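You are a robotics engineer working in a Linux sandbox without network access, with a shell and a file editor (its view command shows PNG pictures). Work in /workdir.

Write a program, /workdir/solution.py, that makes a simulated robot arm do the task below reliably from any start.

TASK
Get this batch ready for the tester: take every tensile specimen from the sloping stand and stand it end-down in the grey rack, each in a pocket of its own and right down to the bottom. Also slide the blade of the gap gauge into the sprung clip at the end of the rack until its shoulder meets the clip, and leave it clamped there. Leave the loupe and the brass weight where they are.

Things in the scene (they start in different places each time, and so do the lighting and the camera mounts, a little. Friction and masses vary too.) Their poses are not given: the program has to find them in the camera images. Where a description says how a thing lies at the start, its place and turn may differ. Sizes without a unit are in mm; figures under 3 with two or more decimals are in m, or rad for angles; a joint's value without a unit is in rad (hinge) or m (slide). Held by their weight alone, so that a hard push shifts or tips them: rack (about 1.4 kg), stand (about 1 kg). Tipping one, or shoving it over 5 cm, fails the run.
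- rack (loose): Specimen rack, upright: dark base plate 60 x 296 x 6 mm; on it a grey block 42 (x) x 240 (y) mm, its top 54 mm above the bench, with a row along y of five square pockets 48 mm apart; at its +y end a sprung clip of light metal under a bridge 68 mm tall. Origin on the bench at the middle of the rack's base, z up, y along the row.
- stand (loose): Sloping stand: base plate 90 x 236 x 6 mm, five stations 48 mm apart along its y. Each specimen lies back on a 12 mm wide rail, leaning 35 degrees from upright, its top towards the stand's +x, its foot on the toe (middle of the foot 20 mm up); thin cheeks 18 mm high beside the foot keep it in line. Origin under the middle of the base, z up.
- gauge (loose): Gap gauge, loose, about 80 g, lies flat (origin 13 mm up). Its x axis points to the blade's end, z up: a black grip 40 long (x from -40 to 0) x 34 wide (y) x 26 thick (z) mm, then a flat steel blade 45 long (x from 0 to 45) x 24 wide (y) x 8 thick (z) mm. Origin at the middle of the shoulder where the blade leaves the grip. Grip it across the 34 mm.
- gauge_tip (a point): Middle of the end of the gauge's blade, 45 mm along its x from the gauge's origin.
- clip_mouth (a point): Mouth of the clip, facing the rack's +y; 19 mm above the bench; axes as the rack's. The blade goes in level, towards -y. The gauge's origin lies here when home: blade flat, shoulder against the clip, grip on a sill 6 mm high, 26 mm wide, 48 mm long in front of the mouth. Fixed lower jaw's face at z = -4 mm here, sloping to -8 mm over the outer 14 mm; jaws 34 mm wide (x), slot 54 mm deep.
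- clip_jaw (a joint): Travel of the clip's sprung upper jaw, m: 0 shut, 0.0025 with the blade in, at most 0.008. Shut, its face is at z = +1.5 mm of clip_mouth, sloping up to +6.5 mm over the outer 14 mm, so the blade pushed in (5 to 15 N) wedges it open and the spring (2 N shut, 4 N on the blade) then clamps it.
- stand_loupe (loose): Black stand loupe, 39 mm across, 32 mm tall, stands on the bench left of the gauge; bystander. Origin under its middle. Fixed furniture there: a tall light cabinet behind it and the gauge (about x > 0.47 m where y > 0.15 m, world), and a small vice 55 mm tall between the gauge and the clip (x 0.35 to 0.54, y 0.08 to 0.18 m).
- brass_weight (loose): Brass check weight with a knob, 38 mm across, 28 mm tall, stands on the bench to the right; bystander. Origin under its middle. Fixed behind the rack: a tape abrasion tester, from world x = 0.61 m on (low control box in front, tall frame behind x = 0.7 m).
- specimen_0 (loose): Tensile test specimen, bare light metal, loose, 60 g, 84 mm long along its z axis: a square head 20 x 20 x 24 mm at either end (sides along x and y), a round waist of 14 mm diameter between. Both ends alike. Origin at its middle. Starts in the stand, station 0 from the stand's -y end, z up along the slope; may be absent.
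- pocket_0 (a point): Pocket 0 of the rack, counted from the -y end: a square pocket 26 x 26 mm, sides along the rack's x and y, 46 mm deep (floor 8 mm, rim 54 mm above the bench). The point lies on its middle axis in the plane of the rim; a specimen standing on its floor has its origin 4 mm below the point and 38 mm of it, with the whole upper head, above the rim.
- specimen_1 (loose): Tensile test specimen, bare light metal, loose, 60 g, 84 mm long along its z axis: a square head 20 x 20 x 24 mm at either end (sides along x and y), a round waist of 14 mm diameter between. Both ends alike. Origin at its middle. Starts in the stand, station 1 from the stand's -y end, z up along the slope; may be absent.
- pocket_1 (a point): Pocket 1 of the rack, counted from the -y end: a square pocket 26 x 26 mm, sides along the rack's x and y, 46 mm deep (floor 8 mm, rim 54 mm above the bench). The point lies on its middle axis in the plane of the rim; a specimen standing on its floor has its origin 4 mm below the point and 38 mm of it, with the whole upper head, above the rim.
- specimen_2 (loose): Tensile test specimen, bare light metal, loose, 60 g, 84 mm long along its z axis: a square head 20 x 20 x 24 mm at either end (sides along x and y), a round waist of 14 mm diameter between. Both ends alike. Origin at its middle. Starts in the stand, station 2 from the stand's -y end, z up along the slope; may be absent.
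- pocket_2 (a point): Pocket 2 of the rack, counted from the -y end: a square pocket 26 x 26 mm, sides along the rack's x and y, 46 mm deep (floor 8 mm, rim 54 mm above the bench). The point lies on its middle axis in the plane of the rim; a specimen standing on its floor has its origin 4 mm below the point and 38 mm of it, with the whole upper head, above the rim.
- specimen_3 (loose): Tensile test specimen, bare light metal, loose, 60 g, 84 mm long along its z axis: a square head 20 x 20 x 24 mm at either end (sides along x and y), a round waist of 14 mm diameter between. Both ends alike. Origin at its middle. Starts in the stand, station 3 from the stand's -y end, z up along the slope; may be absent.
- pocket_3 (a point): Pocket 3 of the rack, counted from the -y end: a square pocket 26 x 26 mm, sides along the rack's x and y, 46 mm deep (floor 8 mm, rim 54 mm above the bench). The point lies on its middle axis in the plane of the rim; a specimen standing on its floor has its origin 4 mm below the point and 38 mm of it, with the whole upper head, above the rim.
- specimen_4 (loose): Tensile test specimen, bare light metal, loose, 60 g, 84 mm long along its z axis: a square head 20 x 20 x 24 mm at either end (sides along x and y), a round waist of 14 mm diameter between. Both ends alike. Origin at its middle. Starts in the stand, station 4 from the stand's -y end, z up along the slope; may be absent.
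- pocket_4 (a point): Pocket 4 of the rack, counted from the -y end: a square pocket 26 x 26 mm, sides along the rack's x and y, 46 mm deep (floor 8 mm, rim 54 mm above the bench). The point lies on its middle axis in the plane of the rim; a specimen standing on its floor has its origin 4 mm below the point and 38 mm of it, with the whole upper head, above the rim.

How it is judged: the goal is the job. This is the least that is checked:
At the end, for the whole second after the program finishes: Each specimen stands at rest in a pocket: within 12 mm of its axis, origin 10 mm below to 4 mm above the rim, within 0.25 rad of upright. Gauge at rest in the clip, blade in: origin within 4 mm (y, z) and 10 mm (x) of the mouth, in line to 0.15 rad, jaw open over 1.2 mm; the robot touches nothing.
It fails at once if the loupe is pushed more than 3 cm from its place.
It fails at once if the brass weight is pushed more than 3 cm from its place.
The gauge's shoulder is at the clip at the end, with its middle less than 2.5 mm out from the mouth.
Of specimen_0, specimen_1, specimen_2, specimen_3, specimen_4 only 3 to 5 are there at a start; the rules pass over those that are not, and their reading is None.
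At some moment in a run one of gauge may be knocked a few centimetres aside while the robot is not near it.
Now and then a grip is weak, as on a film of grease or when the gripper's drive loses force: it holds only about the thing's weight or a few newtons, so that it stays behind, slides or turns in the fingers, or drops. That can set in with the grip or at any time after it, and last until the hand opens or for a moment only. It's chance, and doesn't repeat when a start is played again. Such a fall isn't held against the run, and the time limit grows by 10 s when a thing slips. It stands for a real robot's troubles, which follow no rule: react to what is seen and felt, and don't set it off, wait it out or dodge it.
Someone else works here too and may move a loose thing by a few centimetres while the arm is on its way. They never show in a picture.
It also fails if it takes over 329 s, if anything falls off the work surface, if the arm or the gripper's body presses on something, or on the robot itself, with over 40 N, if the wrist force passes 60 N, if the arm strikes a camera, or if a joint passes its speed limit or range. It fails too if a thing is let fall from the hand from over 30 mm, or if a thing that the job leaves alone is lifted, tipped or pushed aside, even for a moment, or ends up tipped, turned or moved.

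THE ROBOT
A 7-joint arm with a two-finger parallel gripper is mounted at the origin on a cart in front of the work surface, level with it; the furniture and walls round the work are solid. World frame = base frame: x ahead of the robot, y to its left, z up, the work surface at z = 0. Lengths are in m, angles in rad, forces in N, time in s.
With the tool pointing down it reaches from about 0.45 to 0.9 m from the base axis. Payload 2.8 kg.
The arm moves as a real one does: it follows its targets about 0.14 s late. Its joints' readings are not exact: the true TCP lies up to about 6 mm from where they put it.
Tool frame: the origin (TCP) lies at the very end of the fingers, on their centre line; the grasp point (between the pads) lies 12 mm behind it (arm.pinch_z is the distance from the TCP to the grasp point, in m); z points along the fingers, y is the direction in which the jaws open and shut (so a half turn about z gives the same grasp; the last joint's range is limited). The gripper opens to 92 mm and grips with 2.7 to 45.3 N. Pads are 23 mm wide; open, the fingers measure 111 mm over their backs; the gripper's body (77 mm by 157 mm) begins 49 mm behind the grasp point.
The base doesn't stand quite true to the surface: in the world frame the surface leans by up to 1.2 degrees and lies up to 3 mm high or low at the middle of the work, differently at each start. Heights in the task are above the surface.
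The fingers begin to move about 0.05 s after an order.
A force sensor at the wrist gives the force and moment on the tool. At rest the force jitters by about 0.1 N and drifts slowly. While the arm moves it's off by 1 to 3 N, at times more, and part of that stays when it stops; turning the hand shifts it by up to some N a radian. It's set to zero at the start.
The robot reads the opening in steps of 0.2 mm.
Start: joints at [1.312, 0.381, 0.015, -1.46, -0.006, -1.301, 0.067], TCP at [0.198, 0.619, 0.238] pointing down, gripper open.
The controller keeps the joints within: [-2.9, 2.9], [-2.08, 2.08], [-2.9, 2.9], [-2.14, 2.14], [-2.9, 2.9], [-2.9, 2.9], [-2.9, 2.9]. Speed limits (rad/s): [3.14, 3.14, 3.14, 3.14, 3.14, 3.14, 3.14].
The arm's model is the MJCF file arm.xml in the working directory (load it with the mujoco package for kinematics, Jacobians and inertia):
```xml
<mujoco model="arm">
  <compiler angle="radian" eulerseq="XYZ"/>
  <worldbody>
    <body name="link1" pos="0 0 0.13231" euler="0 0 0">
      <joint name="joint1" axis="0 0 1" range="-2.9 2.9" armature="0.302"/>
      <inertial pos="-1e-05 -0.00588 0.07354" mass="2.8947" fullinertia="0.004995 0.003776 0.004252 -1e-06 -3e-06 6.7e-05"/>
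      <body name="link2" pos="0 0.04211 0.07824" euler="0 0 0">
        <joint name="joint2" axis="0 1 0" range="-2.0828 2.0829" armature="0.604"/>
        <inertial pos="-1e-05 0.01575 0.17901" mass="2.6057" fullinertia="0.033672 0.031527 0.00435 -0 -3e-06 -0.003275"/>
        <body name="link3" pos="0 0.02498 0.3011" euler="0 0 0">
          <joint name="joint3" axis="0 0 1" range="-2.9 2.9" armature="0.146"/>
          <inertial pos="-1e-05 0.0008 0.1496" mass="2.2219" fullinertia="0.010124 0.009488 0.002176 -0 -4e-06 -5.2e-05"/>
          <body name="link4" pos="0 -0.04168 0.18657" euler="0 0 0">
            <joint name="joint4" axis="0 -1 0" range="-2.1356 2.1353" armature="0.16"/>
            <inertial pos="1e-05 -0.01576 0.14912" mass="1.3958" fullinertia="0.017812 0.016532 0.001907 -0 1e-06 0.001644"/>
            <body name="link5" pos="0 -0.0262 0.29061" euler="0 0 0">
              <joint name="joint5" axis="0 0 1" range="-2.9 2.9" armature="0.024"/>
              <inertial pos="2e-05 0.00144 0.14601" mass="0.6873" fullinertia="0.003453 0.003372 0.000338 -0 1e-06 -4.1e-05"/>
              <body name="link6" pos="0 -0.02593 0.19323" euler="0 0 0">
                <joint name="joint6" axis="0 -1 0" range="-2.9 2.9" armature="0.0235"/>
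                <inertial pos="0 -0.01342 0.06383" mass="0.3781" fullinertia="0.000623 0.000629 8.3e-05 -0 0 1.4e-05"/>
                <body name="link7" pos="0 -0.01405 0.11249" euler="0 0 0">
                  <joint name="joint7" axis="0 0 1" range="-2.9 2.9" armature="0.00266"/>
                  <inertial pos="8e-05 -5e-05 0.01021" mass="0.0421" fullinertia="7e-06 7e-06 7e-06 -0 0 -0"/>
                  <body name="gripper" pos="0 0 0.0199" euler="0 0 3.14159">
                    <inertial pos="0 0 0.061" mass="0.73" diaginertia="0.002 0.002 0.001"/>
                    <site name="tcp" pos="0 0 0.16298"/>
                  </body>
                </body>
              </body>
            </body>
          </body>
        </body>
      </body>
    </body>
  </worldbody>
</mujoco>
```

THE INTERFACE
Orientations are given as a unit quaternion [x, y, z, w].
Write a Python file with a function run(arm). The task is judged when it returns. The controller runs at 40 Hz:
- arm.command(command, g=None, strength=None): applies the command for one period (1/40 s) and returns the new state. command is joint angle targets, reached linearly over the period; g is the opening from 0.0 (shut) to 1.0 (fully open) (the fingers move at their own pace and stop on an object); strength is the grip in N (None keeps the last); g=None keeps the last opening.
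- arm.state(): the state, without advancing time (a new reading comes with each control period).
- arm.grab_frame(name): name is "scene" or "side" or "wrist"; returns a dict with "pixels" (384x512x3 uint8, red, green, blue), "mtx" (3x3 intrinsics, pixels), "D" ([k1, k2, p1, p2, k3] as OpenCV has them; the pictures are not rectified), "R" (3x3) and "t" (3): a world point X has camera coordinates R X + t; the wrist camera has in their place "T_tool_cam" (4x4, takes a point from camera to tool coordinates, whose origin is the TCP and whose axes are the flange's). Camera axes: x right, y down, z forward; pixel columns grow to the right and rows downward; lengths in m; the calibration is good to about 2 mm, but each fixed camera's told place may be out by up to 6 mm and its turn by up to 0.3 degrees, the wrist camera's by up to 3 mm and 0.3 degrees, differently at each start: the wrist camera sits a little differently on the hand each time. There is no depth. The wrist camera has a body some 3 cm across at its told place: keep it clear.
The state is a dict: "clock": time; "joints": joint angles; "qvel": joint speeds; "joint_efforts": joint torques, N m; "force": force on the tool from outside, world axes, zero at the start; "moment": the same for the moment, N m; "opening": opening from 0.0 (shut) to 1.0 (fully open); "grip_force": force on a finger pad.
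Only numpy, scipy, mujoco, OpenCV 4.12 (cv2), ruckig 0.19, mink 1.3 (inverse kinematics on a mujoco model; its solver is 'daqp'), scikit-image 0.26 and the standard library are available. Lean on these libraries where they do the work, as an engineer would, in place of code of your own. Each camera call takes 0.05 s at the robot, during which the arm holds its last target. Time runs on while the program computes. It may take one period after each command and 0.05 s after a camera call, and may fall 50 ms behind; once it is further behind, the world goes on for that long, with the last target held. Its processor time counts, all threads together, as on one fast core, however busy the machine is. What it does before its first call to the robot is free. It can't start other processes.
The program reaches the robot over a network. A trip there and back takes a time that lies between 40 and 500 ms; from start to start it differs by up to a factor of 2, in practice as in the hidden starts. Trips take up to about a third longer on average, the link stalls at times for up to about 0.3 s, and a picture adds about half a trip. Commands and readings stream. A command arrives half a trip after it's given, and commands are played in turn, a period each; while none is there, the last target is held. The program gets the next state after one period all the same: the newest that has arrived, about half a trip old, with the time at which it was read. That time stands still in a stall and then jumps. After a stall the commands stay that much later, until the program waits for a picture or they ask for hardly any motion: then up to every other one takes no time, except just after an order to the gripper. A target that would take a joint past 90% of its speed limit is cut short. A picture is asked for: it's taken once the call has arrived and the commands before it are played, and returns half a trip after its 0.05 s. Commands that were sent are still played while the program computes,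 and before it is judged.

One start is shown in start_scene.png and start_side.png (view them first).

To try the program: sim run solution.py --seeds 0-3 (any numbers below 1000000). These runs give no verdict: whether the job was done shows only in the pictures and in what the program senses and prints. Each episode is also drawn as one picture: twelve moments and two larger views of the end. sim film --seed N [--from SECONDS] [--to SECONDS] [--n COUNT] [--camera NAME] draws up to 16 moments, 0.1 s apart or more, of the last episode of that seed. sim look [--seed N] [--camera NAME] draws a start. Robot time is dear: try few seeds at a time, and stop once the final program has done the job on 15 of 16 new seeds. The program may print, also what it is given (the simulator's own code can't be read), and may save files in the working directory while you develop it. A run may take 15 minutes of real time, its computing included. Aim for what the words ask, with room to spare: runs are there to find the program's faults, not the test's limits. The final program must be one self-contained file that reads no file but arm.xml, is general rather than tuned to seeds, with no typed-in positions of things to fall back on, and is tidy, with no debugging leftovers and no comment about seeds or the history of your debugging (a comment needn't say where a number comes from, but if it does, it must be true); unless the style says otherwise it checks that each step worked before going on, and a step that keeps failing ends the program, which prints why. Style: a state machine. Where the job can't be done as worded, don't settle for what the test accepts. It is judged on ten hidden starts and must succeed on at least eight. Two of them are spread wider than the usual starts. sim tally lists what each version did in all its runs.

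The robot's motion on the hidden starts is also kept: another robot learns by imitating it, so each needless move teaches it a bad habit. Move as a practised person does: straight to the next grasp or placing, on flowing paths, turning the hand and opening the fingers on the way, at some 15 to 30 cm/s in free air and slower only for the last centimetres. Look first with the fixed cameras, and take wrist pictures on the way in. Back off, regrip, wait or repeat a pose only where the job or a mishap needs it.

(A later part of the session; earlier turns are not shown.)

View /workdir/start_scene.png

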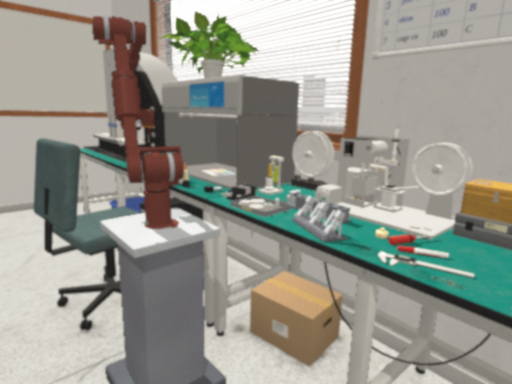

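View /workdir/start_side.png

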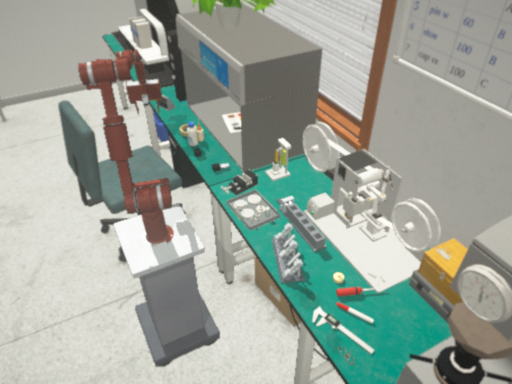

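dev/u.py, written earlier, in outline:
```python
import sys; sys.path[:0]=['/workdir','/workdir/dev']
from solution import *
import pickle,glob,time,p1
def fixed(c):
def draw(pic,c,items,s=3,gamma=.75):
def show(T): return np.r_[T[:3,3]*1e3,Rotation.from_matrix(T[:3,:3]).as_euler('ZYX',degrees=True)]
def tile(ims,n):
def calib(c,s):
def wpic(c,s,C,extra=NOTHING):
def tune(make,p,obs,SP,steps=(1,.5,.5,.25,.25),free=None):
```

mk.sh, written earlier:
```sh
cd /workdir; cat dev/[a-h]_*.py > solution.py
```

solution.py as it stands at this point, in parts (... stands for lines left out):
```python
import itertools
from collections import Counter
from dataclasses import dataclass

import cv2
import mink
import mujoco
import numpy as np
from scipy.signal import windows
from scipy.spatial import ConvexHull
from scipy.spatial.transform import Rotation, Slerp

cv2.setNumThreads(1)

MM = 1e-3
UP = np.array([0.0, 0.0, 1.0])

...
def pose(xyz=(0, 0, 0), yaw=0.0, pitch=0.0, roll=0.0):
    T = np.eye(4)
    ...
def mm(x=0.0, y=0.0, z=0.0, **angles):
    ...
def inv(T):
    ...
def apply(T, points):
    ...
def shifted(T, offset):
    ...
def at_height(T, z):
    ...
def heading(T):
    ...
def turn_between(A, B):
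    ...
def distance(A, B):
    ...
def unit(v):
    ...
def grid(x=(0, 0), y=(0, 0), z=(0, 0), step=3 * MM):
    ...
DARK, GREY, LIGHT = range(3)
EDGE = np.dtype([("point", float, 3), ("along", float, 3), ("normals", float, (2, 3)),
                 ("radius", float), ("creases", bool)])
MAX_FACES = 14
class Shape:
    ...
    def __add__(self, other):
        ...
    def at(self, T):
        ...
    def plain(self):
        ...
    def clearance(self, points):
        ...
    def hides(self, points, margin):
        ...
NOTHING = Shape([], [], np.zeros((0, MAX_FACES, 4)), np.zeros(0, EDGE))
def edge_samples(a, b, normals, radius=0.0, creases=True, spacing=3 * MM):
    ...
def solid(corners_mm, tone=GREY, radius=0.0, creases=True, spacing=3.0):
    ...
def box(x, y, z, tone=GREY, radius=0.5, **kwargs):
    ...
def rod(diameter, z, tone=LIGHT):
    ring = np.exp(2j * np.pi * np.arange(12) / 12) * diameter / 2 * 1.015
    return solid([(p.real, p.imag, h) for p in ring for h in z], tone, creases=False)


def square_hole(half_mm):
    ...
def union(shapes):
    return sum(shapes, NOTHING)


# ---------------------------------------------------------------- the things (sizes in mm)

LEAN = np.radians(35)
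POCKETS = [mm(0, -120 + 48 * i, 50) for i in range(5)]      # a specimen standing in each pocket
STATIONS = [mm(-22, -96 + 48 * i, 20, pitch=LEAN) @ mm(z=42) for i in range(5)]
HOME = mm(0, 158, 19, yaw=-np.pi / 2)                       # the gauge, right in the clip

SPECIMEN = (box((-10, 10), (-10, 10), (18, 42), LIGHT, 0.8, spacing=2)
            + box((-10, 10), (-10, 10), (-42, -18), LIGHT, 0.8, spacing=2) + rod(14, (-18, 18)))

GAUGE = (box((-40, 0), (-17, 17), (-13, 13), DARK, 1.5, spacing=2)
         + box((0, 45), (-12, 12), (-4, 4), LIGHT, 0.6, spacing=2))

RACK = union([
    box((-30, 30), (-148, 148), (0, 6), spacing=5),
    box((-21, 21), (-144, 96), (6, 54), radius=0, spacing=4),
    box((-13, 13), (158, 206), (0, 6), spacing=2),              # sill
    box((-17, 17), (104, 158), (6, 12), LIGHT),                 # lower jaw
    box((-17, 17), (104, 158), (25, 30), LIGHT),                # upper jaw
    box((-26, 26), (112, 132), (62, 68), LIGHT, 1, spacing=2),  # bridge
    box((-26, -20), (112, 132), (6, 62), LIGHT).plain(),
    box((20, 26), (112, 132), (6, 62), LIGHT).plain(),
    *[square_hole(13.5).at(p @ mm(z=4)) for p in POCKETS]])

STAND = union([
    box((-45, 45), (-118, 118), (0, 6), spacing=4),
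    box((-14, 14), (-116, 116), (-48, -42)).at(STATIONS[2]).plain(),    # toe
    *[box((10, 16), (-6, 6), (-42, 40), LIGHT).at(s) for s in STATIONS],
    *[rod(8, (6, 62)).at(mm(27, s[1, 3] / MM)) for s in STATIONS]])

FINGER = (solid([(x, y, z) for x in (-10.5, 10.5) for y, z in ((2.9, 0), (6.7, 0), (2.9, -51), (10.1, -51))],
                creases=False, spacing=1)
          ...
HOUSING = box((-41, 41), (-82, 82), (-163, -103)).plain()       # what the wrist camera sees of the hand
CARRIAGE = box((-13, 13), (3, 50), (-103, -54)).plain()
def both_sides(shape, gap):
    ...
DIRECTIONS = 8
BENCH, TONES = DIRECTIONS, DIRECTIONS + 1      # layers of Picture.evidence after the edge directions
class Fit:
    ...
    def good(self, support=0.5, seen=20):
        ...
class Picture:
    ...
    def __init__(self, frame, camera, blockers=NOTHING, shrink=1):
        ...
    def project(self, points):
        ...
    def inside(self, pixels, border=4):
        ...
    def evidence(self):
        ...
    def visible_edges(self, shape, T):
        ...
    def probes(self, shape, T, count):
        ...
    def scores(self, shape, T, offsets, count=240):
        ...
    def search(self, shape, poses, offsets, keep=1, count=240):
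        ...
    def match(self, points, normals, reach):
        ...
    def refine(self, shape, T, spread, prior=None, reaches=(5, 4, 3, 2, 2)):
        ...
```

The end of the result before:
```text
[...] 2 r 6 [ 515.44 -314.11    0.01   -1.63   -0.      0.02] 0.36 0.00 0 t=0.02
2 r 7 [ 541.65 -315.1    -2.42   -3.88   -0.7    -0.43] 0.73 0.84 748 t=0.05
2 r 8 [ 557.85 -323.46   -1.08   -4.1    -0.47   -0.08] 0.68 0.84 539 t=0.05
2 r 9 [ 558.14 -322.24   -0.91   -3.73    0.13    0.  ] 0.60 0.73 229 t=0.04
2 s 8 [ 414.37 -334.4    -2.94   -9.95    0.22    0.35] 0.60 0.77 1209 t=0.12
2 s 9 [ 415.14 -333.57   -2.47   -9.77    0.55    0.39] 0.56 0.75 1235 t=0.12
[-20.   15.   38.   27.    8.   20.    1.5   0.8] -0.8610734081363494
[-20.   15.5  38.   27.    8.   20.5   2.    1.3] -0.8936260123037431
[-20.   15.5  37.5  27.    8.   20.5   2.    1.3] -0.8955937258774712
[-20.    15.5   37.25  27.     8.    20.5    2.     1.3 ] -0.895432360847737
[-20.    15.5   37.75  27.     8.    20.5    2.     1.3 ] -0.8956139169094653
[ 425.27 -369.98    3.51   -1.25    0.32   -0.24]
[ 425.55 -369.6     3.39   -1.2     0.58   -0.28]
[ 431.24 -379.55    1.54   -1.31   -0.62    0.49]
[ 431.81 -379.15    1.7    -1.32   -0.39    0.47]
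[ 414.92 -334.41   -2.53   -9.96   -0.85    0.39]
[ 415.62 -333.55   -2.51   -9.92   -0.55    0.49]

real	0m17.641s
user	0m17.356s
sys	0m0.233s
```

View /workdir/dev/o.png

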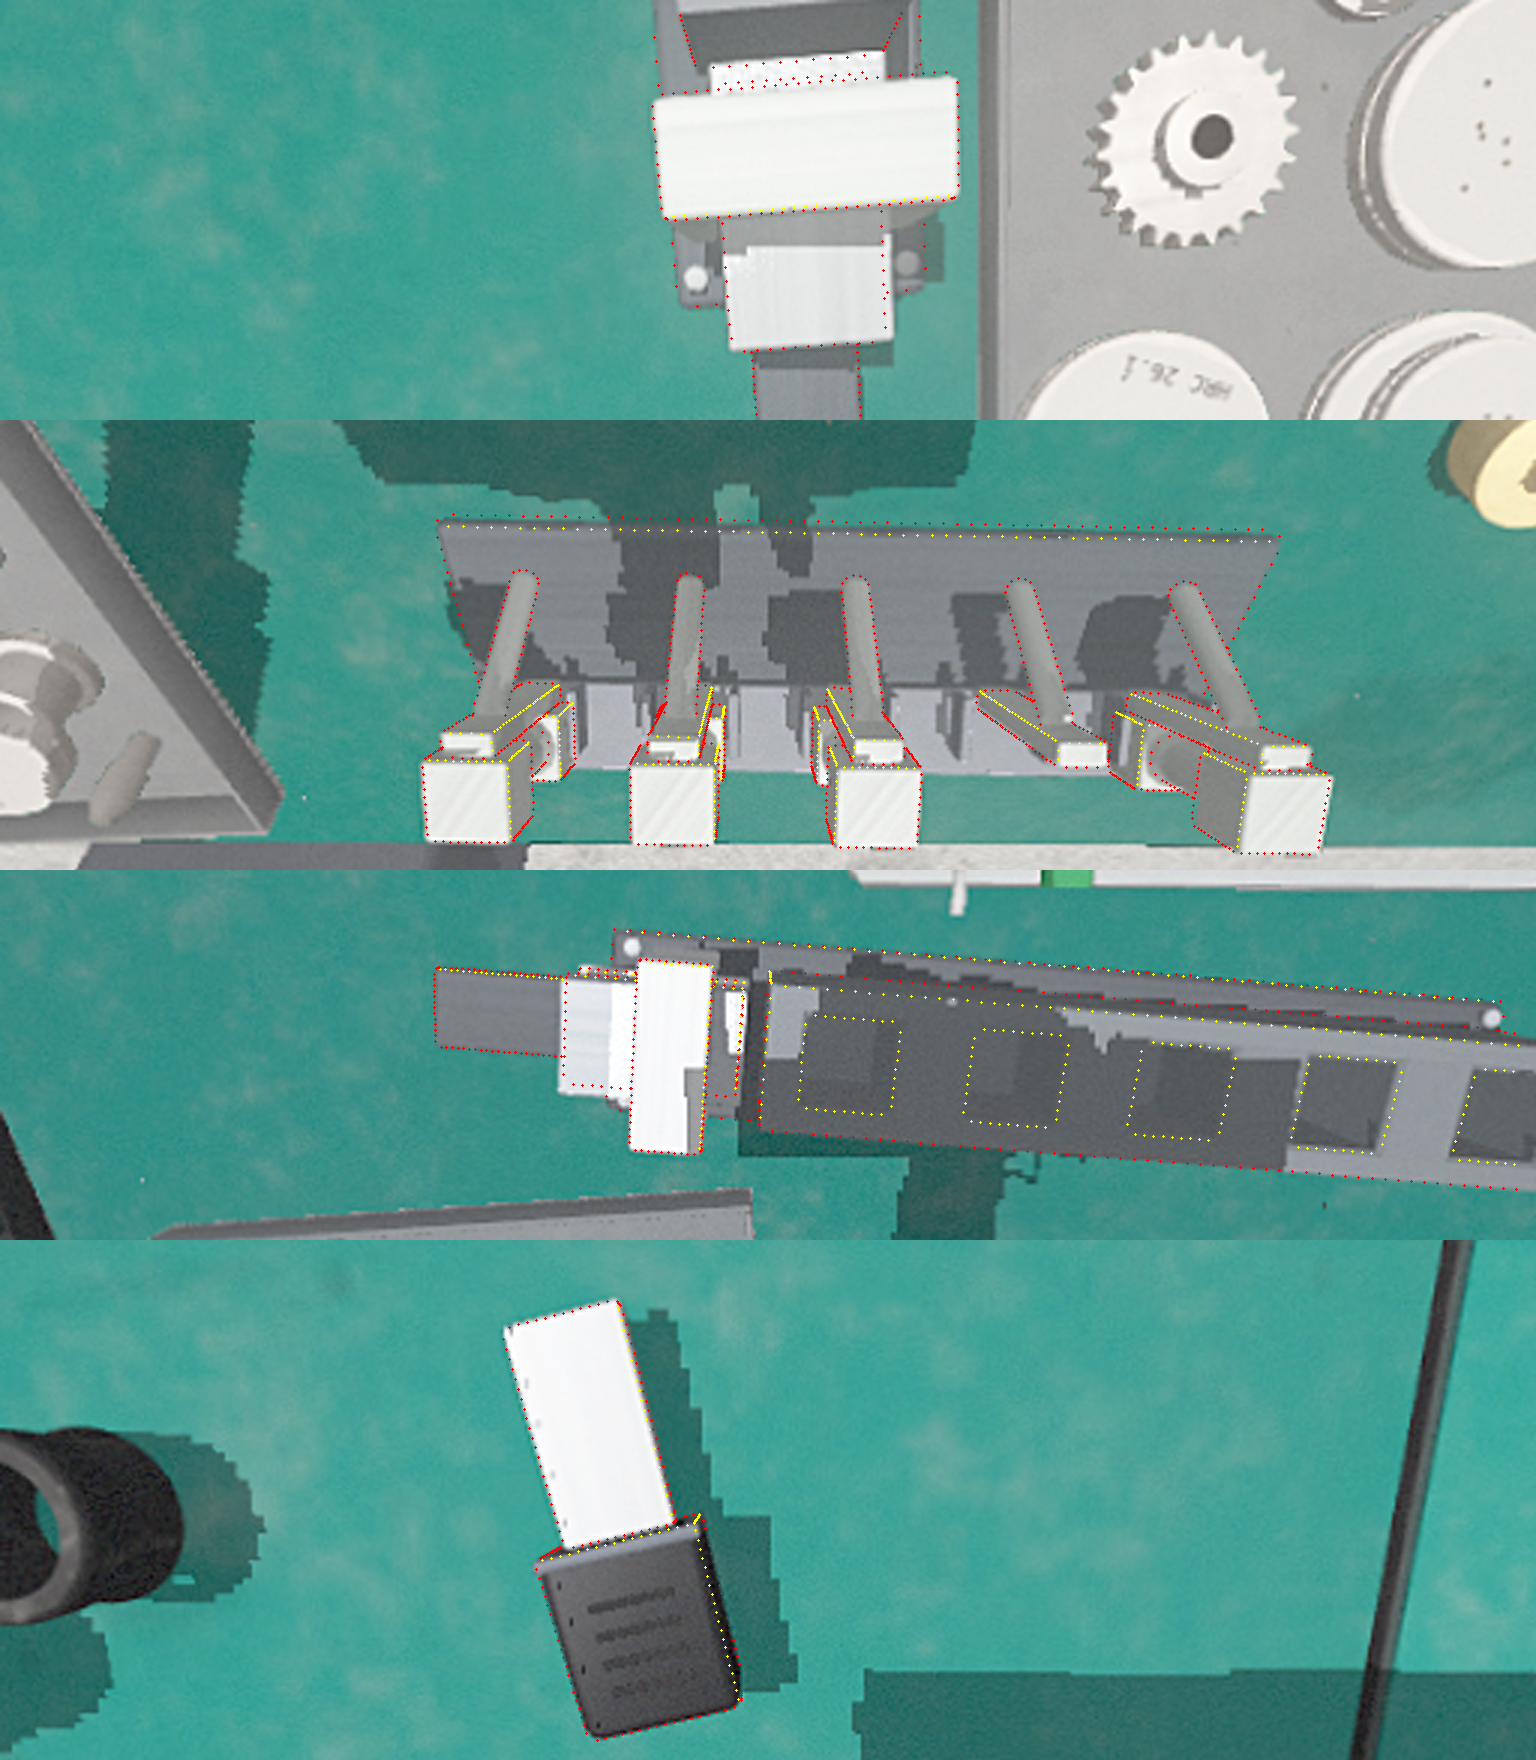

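```bash
cd /workdir; python - <<'E'
s=open('dev/b_models.py').read()
s=s.replace('mm(-22, -96','mm(-20.5, -96').replace('LIGHT, 0.8,','LIGHT, 1.1,').replace('(0, 6), spacing=4)','(0, 6), radius=1.5, spacing=4)').replace('box((10, 16), (-6, 6), (-42, 40), LIGHT)','box((10, 15.5), (-6, 6), (-42, 38), LIGHT, spacing=5)').replace('(0, 6), spacing=5)','(0, 6), radius=1.5, spacing=5)')
open('dev/b_models.py','w').write(s)
s=open('dev/a_geom.py').read()
s=s.replace("tone, creases=False)","tone, creases=False, spacing=5)").replace("Rotation, Slerp","Rotation")
open('dev/a_geom.py','w').write(s)
E
cat > dev/d_robot.py <<'E'
# ---------------------------------------------------------------- the arm

PERIOD = 1 / 40
FULL_GAP = 92 * MM
FAST, BRISK, SLOW = 0.27, 0.15, 0.05        # m/s: free air, near things, the last centimetres
TURN_RATE = 1.2                             # rad/s
DOWN = pose(roll=np.pi)                     # tool pointing down, its camera on the +x side
SMOOTHING = windows.hann(21)[1:-1] / windows.hann(21).sum()


class Abort(Exception):
    """The job cannot go on."""


def to_coordinates(T):
    """Tool pose as position, lean (a horizontal rotation vector) and twist. The twist is counted
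    on the branch that the last joint can reach, so interpolating never crosses its stop."""
    axis = np.cross(UP, -T[:3, 2])
    lean = unit(axis) * np.arctan2(np.linalg.norm(axis), -T[2, 2])
    twist = heading(Rotation.from_rotvec(-lean).as_matrix() @ T[:3, :3])
    bearing = np.arctan2(T[1, 3], T[0, 3])
    return np.r_[T[:3, 3], lean[:2], bearing + (twist - bearing + np.pi) % (2 * np.pi) - np.pi]


def from_coordinates(c):
    T = pose(c[:3])
    T[:3, :3] = Rotation.from_rotvec([c[3], c[4], 0]).as_matrix() @ (pose(yaw=c[5]) @ DOWN)[:3, :3]
    return T


def partly_turned(A, B, share, position):
    """The pose at the position that is turned this share of the way from A to B."""
    c = (1 - share) * to_coordinates(A) + share * to_coordinates(B)
    return from_coordinates(np.r_[position, c[3:]])


class Robot:
    def __init__(self, arm):
        model = mujoco.MjModel.from_xml_path("arm.xml")
        self.configuration = mink.Configuration(model)
        self.reach_task = mink.FrameTask("tcp", "site", 1.0, 0.5, lm_damping=1e-2)
        self.elbow_task = mink.PostureTask(model, cost=np.array([0, 0, 5e-3, 0, 0, 0, 0]))
        self.elbow_task.set_target(np.zeros(7))
        self.limits = [mink.ConfigurationLimit(model, min_distance_from_limits=0.03)]
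        self.arm = arm
        self.state = arm.state()
        self.joints = np.array(self.state["joints"])
        self.target = self.forward(self.joints)
        self.grip_order = (None, None)
        self.mount = None

    # -- kinematics

    def forward(self, joints):
        self.configuration.update(np.asarray(joints))
        return self.configuration.get_transform_frame_to_world("tcp", "site").as_matrix()

    def inverse(self, T, joints, rounds=2):
        self.configuration.update(joints)
        self.reach_task.set_target(mink.SE3.from_matrix(T))
        for _ in range(rounds):
            step = mink.solve_ik(self.configuration, [self.reach_task, self.elbow_task], 1.0, "daqp", 1e-6,
                                 limits=self.limits)
            self.configuration.integrate_inplace(step * min(1, 0.5 / (np.abs(step).max() + 1e-9)), 1.0)
        return self.configuration.q.copy()

    def can_reach(self, T):
        bearing = np.arctan2(T[1, 3], T[0, 3])
        guess = np.array([bearing, 0.4, 0, -1.7, 0, -1.1, np.clip(bearing - to_coordinates(T)[5], -2.8, 2.8)])
        reached = self.forward(self.inverse(T, guess, rounds=10))
        return distance(reached, T) < 0.5 * MM and turn_between(reached, T) < 0.01

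    # -- readings

    @property
    def tool(self):
        return self.forward(self.state["joints"])

    @property
    def gap(self):
        return self.state["opening"] * FULL_GAP

    @property
    def force(self):
        return np.array(self.state["force"])

    # -- motion

    def tick(self):
        self.state = self.arm.command(self.joints, *self.grip_order)
        self.grip_order = (None, None)

    def wait(self, seconds, until=lambda: False):
        for _ in range(round(seconds / PERIOD)):
            self.tick()
            if until():
                return True
        return False

    def set_fingers(self, gap, strength=None):
        """Order the fingers; they move while the arm does."""
        self.grip_order = (gap / FULL_GAP, strength)

    def move(self, *legs, lost=lambda: False, blocked=lambda: False):
        """Flow through (pose, speed) legs, rounding the corners; a third item is a gap to open the fingers
        to on that leg. Brakes smoothly if lost() and stops at once if blocked(). True if it got there."""
        here, times, knots, openings = to_coordinates(self.target), [0.0], [], {}
        knots.append(here)
        for T, speed, *gap in legs:
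            change = to_coordinates(T) - knots[-1]
            if gap:
                openings[int(times[-1] / PERIOD) + len(SMOOTHING) // 2] = gap[0]
            times.append(times[-1] + max(np.linalg.norm(change[:3]) / speed,
                                         np.linalg.norm(change[3:]) / TURN_RATE, 1e-3))
            knots.append(knots[-1] + change)
        clock = np.arange(2 - len(SMOOTHING), times[-1] / PERIOD + len(SMOOTHING)) * PERIOD
        path = np.stack([np.interp(clock, times, column) for column in np.transpose(knots)], 1)
        step, steps, arrived = 0, len(path) - len(SMOOTHING) + 1, True
        while step < steps:
            if step in openings and arrived:
                self.set_fingers(openings[step])
            self.aim(from_coordinates(SMOOTHING @ path[step:step + len(SMOOTHING)]))
            if blocked():
                return False
            if arrived and lost():
                path[step + len(SMOOTHING):] = path[step + len(SMOOTHING) - 1]
                steps, arrived = min(steps, step + len(SMOOTHING)), False
            step += 1
        return arrived

    def aim(self, T):
        change = self.inverse(T, self.joints) - self.joints
        self.joints = self.joints + change * min(1, 2.2 * PERIOD / (np.abs(change).max() + 1e-9))
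        self.target = self.forward(self.joints)
        self.tick()

    def force_guard(self, limit):
        """A test for an outside force above the limit, counted from now."""
        rest = self.force
        return lambda: np.linalg.norm(self.force - rest) > limit

    def grip(self, width, strength):
        """Close the fingers. True if they stop on something of this width."""
        self.set_fingers(0.0, strength)
        gaps, start = [], self.gap

        def stopped():
            gaps.append((self.state["clock"], self.gap))
            earlier = [gap for time, gap in gaps if time <= self.state["clock"] - 0.07]
            return self.gap < start - 2 * MM and bool(earlier) and earlier[-1] - self.gap < 0.3 * MM

        self.wait(2.0, stopped)
        return abs(self.gap - width) < 2.5 * MM

    def release(self, gap):
        held = self.gap
        self.set_fingers(gap)
        self.wait(1.5, lambda: self.gap > min(held + 3 * MM, gap - MM))

    # -- cameras

    def look_fixed(self, name):
        frame = self.arm.grab_frame(name)
        world_to_camera = pose(frame["t"])
        world_to_camera[:3, :3] = frame["R"]
        return Picture(frame, inv(world_to_camera))

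    def look(self):
        """A wrist picture, taken once the arm has caught up with its target."""
        self.wait(0.2)
        frame = self.arm.grab_frame("wrist")
        self.state = self.arm.state()
        if self.mount is None:
            self.mount = self.find_mount(frame)
        hand = HOUSING + both_sides(FINGER.plain() + CARRIAGE, self.gap)
        return Picture(frame, self.tool @ self.mount, hand.at(self.tool), shrink=2)

    def find_mount(self, frame):
        """The wrist camera's true place on the hand, from where it sees the fingers."""
        told = np.asarray(frame["T_tool_cam"])
        picture = Picture(frame, told, HOUSING, shrink=2)
        fingers, span = both_sides(FINGER, self.gap).at(inv(told)), (-3 * MM, 3 * MM)
        _, guess = picture.search(fingers, [told], grid(span, span, span, MM))[0]
        fit = picture.refine(fingers, guess, np.full(6, 0.002), prior=told, reaches=(3, 3, 2, 2, 2))
        return told @ inv(fit.pose) @ told if fit.good() else told


E
cat > dev/e_job.py <<'E'
# ---------------------------------------------------------------- the job

GAUGE_GRASP = mm(-18, 0, -5) @ DOWN         # the tool in the gauge's frame
SPECIMEN_GRASP = mm(z=18) @ DOWN            # the tool in a specimen's frame
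GAUGE_WIDTH, GAUGE_GAP, GAUGE_STRENGTH = 34 * MM, 50 * MM, 35.0
HEAD_WIDTH, HEAD_GAP, HEAD_STRENGTH = 20 * MM, 34 * MM, 18.0
CLEAR_HEIGHT = 104 * MM                     # above the standing specimens and the stand

ON_BENCH = np.array([0.02, 0.02, 0.005, 0.01, 0.01, 0.1])       # spreads for Picture.refine
LEVEL_KNOWN = np.array([0.02, 0.02, 0.0015, 0.004, 0.004, 0.1])
FLAT = np.array([0.01, 0.01, 1e-4, 1e-3, 1e-3, 0.1])


def turned(T, angles):
    return [T @ pose(yaw=a) for a in angles]


class Job:
    """A state machine: each state is a method that returns the next one."""

    def __init__(self, arm):
        self.robot = Robot(arm)
        self.rack = self.stand = self.gauge = None      # poses as last seen
        self.measured = set()                           # the things the wrist camera has fitted
        self.waiting = set(range(5))                    # stations not yet seen empty
        self.filled = {}                                # pocket -> pose in the rack of its specimen
        self.total = None
        self.specimen = self.pocket = self.station = None
        self.held = None                                # pose in the tool frame of the thing in the hand
        self.setbacks = Counter()

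    def run(self):
        state = self.survey
        while state is not None:
            state = state()

    def setback(self, what, allowed=4):
        self.setbacks[what] += 1
        print(f"{self.robot.state['clock']:.1f} s: {what}")
        if self.setbacks[what] > allowed:
            raise Abort(f"{what} ({self.setbacks[what]} times)")

    # -- seeing

    def rack_shape(self):
        return RACK + union(SPECIMEN.at(T).plain() for T in self.filled.values())

    def stand_shape(self):
        return STAND + union(SPECIMEN.at(STATIONS[i]) for i in self.waiting)

    def track(self, picture, name, shape):
        """Find the rack or the stand near where it was last seen."""
        last = getattr(self, name)
        span = (-0.06, 0.06)
        guesses = picture.search(shape, turned(last, np.arange(-3, 4) * 0.05), grid(span, span, step=4 * MM), 2)
        spread = LEVEL_KNOWN if name in self.measured else ON_BENCH
        fit = max((picture.refine(shape, T, spread) for _, T in guesses), key=lambda f: f.support)
        if fit.good(0.5, 60):
            setattr(self, name, fit.pose)
            self.measured.add(name)
        return fit.good(0.5, 60)

    def see_held(self, picture, shape):
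        """Update the pose of the thing in the hand: it can slide and pivot between the pads."""
        tool, pads = self.robot.tool, mm(z=-12)
        spread = np.array([1.5 * MM, 0.3 * MM, 1.5 * MM, 0.004, 0.02, 0.004])
        fit = picture.refine(shape, tool @ self.held, spread)
        if fit.good(0.5):
            self.held = inv(tool) @ fit.pose
        return fit.good(0.5)

    def dropped(self, width):
        return lambda: self.robot.gap < width - 3 * MM

    # -- states

    def survey(self):
        picture = self.robot.look_fixed("side")
        area = lambda length: grid((-0.16, 0.16), (-length, length), step=6 * MM)
        for name, shape, centre, angles, length in (
                ("rack", RACK, (0.48, -0.15, 0), np.arange(-4, 5) * 0.1, 0.35),
                ("stand", self.stand_shape(), (0.48, -0.25, 0), np.arange(-5, 6) * 0.1, 0.35),
                ("gauge", GAUGE, (0.48, 0.3, 0.013), np.arange(24) * np.pi / 12, 0.25)):
            _, T = picture.search(shape, turned(pose(centre), angles), area(length), count=150)[0]
            setattr(self, name, picture.refine(shape, T, FLAT, reaches=(2, 2, 2)).pose)
        return self.approach_gauge

    def approach_gauge(self):
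        robot = self.robot
        hover = shifted(self.gauge @ GAUGE_GRASP, 0.085 * UP)
        middle = (robot.target[:3, 3] + hover[:3, 3]) / 2
        robot.move((partly_turned(robot.target, hover, 0.55, np.r_[middle[:2], 0.21]), FAST, GAUGE_GAP), (hover, FAST))
        picture = robot.look()
        span = (-0.07, 0.07)
        guesses = picture.search(GAUGE, turned(self.gauge, np.arange(-6, 7) * 0.12), grid(span, span, step=4 * MM))
        fit = picture.refine(GAUGE, guesses[0][1], ON_BENCH)
        if not fit.good(0.7):
            raise Abort("gauge not seen")
        self.gauge = fit.pose
        return self.grasp_gauge

    def grasp_gauge(self):
        robot = self.robot
        grasp = self.gauge @ GAUGE_GRASP
        robot.move((shifted(grasp, 0.045 * UP), BRISK), (shifted(grasp, 0.012 * UP), BRISK), (grasp, SLOW),
                   blocked=robot.force_guard(12))
        if not robot.grip(GAUGE_WIDTH, GAUGE_STRENGTH):
            raise Abort("gauge not gripped")
        self.held = inv(GAUGE_GRASP)
        return self.carry_gauge

    def carry_gauge(self):
        robot = self.robot
        start = robot.target
        hover = self.rack @ HOME @ mm(-38, -22, 80) @ GAUGE_GRASP
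        via = partly_turned(start, hover, 0.5, (0.43, 0.15, 0.135))
        if not robot.move((shifted(start, 0.02 * UP), BRISK), (shifted(start, (0, -0.02, 0.10)), FAST), (via, FAST), (hover, FAST),
                          lost=self.dropped(GAUGE_WIDTH)):
            raise Abort("gauge dropped")
        picture = robot.look()
        if not self.see_held(picture, GAUGE):
            raise Abort("held gauge not seen")
        picture.blockers += GAUGE.at(robot.tool @ self.held)
        if not self.track(picture, "rack", RACK):
            raise Abort("rack not seen")
        return self.insert_gauge

    def insert_gauge(self):
        robot = self.robot
        at = lambda out, up: self.rack @ HOME @ mm(-out, 0, up) @ inv(self.held)
        robot.move((at(58, 22), BRISK), (at(56, 1), 0.08), (at(30, 1), SLOW), (at(-1, 0.7), SLOW),
                   lost=self.dropped(GAUGE_WIDTH), blocked=robot.force_guard(28))
        picture = robot.look()
        self.see_held(picture, GAUGE)
        picture.blockers += GAUGE.at(robot.tool @ self.held)
        self.track(picture, "rack", RACK)
        print("gauge vs home", (inv(self.rack @ HOME) @ robot.tool @ self.held)[:3, 3] / MM)
        robot.release(44 * MM)
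        return self.approach_specimen

    def approach_specimen(self):
        robot = self.robot
        first = self.total is None
        station = STATIONS[3 if first else max(self.waiting)]
        hover = self.stand @ station @ mm(z=115 if first else 75) @ SPECIMEN_GRASP
        start = robot.target
        robot.move((at_height(start, max(start[2, 3] + 0.045, 0.11)), 0.2), (hover, FAST, HEAD_GAP))
        picture = robot.look()
        if not self.track(picture, "stand", self.stand_shape()):
            raise Abort("stand not seen")
        picture.blockers += STAND.at(self.stand)
        fits = {}
        for i in sorted(self.waiting):
            T = self.stand @ STATIONS[i]
            fits[i] = picture.refine(SPECIMEN, T, np.array([0.5 * MM, 1.5 * MM, 0.5 * MM, 0.02, 0.005, 0.02]), reaches=(3, 2, 2))
            if fits[i].seen > 60 and not fits[i].good(0.5):
                self.waiting.discard(i)
        if first:
            self.total = len(self.waiting)
        self.station = max(self.waiting)
        self.specimen = fits[self.station].pose
        return self.grasp_specimen

    def grasp_specimen(self):
        robot = self.robot
        at = lambda out: self.specimen @ mm(z=out) @ SPECIMEN_GRASP
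        robot.move((at(45), BRISK), (at(12), 0.1), (at(0), SLOW), blocked=robot.force_guard(10))
        if not robot.grip(HEAD_WIDTH, HEAD_STRENGTH):
            raise Abort("specimen not gripped")
        self.held = inv(SPECIMEN_GRASP)
        self.pocket = sorted(set(range(5)) - set(self.filled))[len(self.waiting) - 1]
        self.waiting.discard(self.station)
        return self.carry_specimen

    def carry_specimen(self):
        robot = self.robot
        hover = self.rack @ POCKETS[self.pocket] @ mm(z=96) @ inv(self.held)
        at = lambda off, out: self.specimen @ mm(-off, 0, out) @ SPECIMEN_GRASP
        if not robot.move((at(3, 15), 0.1), (at(26, 94), FAST), (hover, FAST), lost=self.dropped(HEAD_WIDTH)):
            raise Abort("specimen dropped")
        picture = robot.look()
        if not self.see_held(picture, SPECIMEN):
            raise Abort("held specimen not seen")
        picture.blockers += SPECIMEN.at(robot.tool @ self.held)
        if not self.track(picture, "rack", self.rack_shape()):
            raise Abort("rack not seen")
        return self.insert_specimen

    def insert_specimen(self):
        robot = self.robot
        at = lambda up: self.rack @ POCKETS[self.pocket] @ mm(z=up) @ inv(self.held)
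        if not robot.move((at(90), BRISK), (at(56), BRISK), (at(40), SLOW), (at(8), 0.1), (at(0.7), SLOW),
                          blocked=robot.force_guard(7)):
            raise Abort("blocked")
        robot.release(HEAD_GAP - 2 * MM)
        self.filled[self.pocket] = POCKETS[self.pocket]
        return self.approach_specimen if self.waiting else self.inspect

    def inspect(self):
        robot = self.robot
        robot.move((shifted(robot.target, 0.045 * UP), 0.2), (self.rack @ mm(-10, 20, 190) @ DOWN, FAST))
        picture = robot.look()
        self.track(picture, "rack", self.rack_shape())


def run(arm):
    try:
        Job(arm).run()
    except Abort as reason:
        print(f"Stopped: {reason}")
E
cat > dev/wrap.py <<'E'

# ---- dev logging
import pickle, time as _t, traceback
_run=run; LOG=dict(ticks=[],frames=[],fits=[],notes=[])
def _show(T): return np.r_[T[:3,3]*1e3,Rotation.from_matrix(T[:3,:3]).as_euler('ZYX',degrees=True)].round(1).tolist()
class _Arm:
    def __init__(s,a): s.a=a; s.pinch_z=a.pinch_z; s.last=None
    def state(s): s.last=s.a.state(); return s.last
    def command(s,q,g=None,f=None):
        s.last=s.a.command(q,g,f); LOG['ticks'].append((np.array(q),g,s.last,LOG.get('st'))); return s.last
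    def grab_frame(s,n):
        f=s.a.grab_frame(n); LOG['frames'].append((n,f,s.a.state(),LOG.get('st'))); return f
_ref=Picture.refine
def _refine(self,shape,T,*a,**k):
    f=_ref(self,shape,T,*a,**k); LOG['fits'].append((len(LOG['frames'])-1,vars(shape),vars(self.blockers),self.camera,T,f.pose,f.support,f.seen)); return f
Picture.refine=_refine
def _jobrun(self):
    state=self.survey
    while state is not None:
        LOG['st']=state.__name__; t=self.robot.state['clock']
        try: state=state()
        finally: LOG['notes'].append((LOG['st'],t,len(LOG['frames']),{k:(v.copy() if hasattr(v,'copy') else v) for k,v in vars(self).items() if k!='robot' and isinstance(v,(np.ndarray,set,dict,int,type(None)))},self.robot.mount))
Job.run=_jobrun
def run(arm):
    try: _run(_Arm(arm))
    except Exception: print(traceback.format_exc())
    key='%.3f'%_t.time(); print('log',key)
    pickle.dump(LOG,open(f'dev/d/r_{key}.pkl','wb'))
E
cat > dev/go.sh <<'E'
cd /workdir; sh dev/mk.sh; cat solution.py dev/wrap.py $2 > dev/dbg.py; sim run dev/dbg.py --seeds $1 > dev/out.txt 2>&1; grep -v -e drawn -e printed: dev/out.txt | sed 's/peaks (.*limit): //'
awk '/^seed [0-9]+:/{s=$2; sub(":","",s)} /^ +log /{system("mv dev/d/r_"$2".pkl dev/d/s"s".pkl")}' dev/out.txt
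E
sh dev/go.sh 0-2
```

```text
seed 0: ran (50.71 s, 1.69 s of it while the program computed)
  {'wrist_N': 7.72, 'joint_speed': 0.43}; upsets: ['gauge knocked at 45.8 s']
    gauge vs home [-31.50515425   1.2827318    1.19919282]
    log 1799218916.476
seed 1: ran (43.31 s, 1.45 s of it while the program computed)
  {'wrist_N': 6.13, 'joint_speed': 0.47}; upsets: ['gauge knocked at 37.8 s']
    gauge vs home [ 0.92446498 -0.16170615  1.41815614]
    log 1799218908.891
seed 2: ran (37.59 s, 1.1 s of it while the program computed)
  {'wrist_N': 6.78, 'joint_speed': 0.4}
    gauge vs home [0.65957499 0.08542699 0.90853815]
    log 1799218902.435
3 run
```

View /workdir/pics/film_18_1.png

```bash
cd /workdir; ls pics | tail -30; cat >> dev/u.py <<'E'
def load(s): return pickle.load(open(f'/workdir/dev/d/s{s}.pkl','rb'))
E
cat > dev/show.py <<'E'
from u import *
s=int(sys.argv[1]); L=load(s); sel=[int(a) for a in sys.argv[2:]] or range(1,len(L['frames']))
ims=[]
for k in sel:
    n,c,st,name=L['frames'][k]; sc=2 if len(sel)<=6 else 1; im=None
    fits=[f for f in L['fits'] if f[0]==k]
    im=cv2.resize((255*(cv2.undistort(c['pixels'],c['mtx'],c['D'])[...,::-1]/255)**.75).astype('u1'),None,fx=sc,fy=sc,interpolation=cv2.INTER_CUBIC)
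    print(k,name,'%.1f'%st['clock'],' '.join('%.2f/%d'%f[6:8] for f in fits[:14]))
    for _,sh,bl,cam,T0,T,sup,seen in fits:
        if sup<.5: continue
        pic=Picture(c,cam,Shape(**bl)); P,_,o=pic.visible_edges(Shape(**sh),T)
        for p in pic.project(P)[::1 if sc>1 else 2]: im[int((p[1]+.5)*sc),int((p[0]+.5)*sc)]=(0,0,255)
    cv2.putText(im,f'{k} {name} {st["clock"]:.1f}',(5,im.shape[0]-30*sc),0,.6,(255,255,255),1); ims.append(im[:360*sc])
cv2.imwrite('dev/o.png',tile(ims,4 if len(sel)>6 else 2))
E
python dev/show.py 0
```

View /workdir/dev/o.png

```text
The path /workdir/pics/film_18_1.png does not exist. Please provide a valid path.
```

```text
film_20_0.png
film_20_1.png
film_20_2.png
film_5_0.png
film_5_1.png
film_5_2.png
look_1.png
1 approach_gauge 3.0 0.86/390 0.95/250
2 carry_gauge 7.5 0.80/174 0.77/249 0.77/249
3 insert_gauge 10.3 0.47/174 0.68/167 0.28/251
4 approach_specimen 13.3 0.76/1268 0.76/1268 0.78/137 0.87/132 0.86/130 0.88/125 0.83/124
5 carry_specimen 17.2 0.69/112 0.67/778 0.43/769
6 approach_specimen 20.6 0.77/1084 0.78/1084 0.78/94 0.88/132 0.89/128 0.86/131
7 carry_specimen 24.5 0.67/112 0.64/766 0.44/764
8 approach_specimen 28.0 0.78/976 0.78/976 0.88/131 0.87/125 0.87/130
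9 carry_specimen 31.8 0.67/113 0.68/698 0.37/696
10 approach_specimen 35.2 0.78/835 0.78/835 0.88/129 0.91/134
11 carry_specimen 38.7 0.65/101 0.76/612 0.42/610
12 approach_specimen 42.1 0.78/687 0.78/687 0.91/133
13 carry_specimen 45.7 0.66/101 0.85/447 0.36/454
14 inspect 49.2 0.74/736 0.38/742
```

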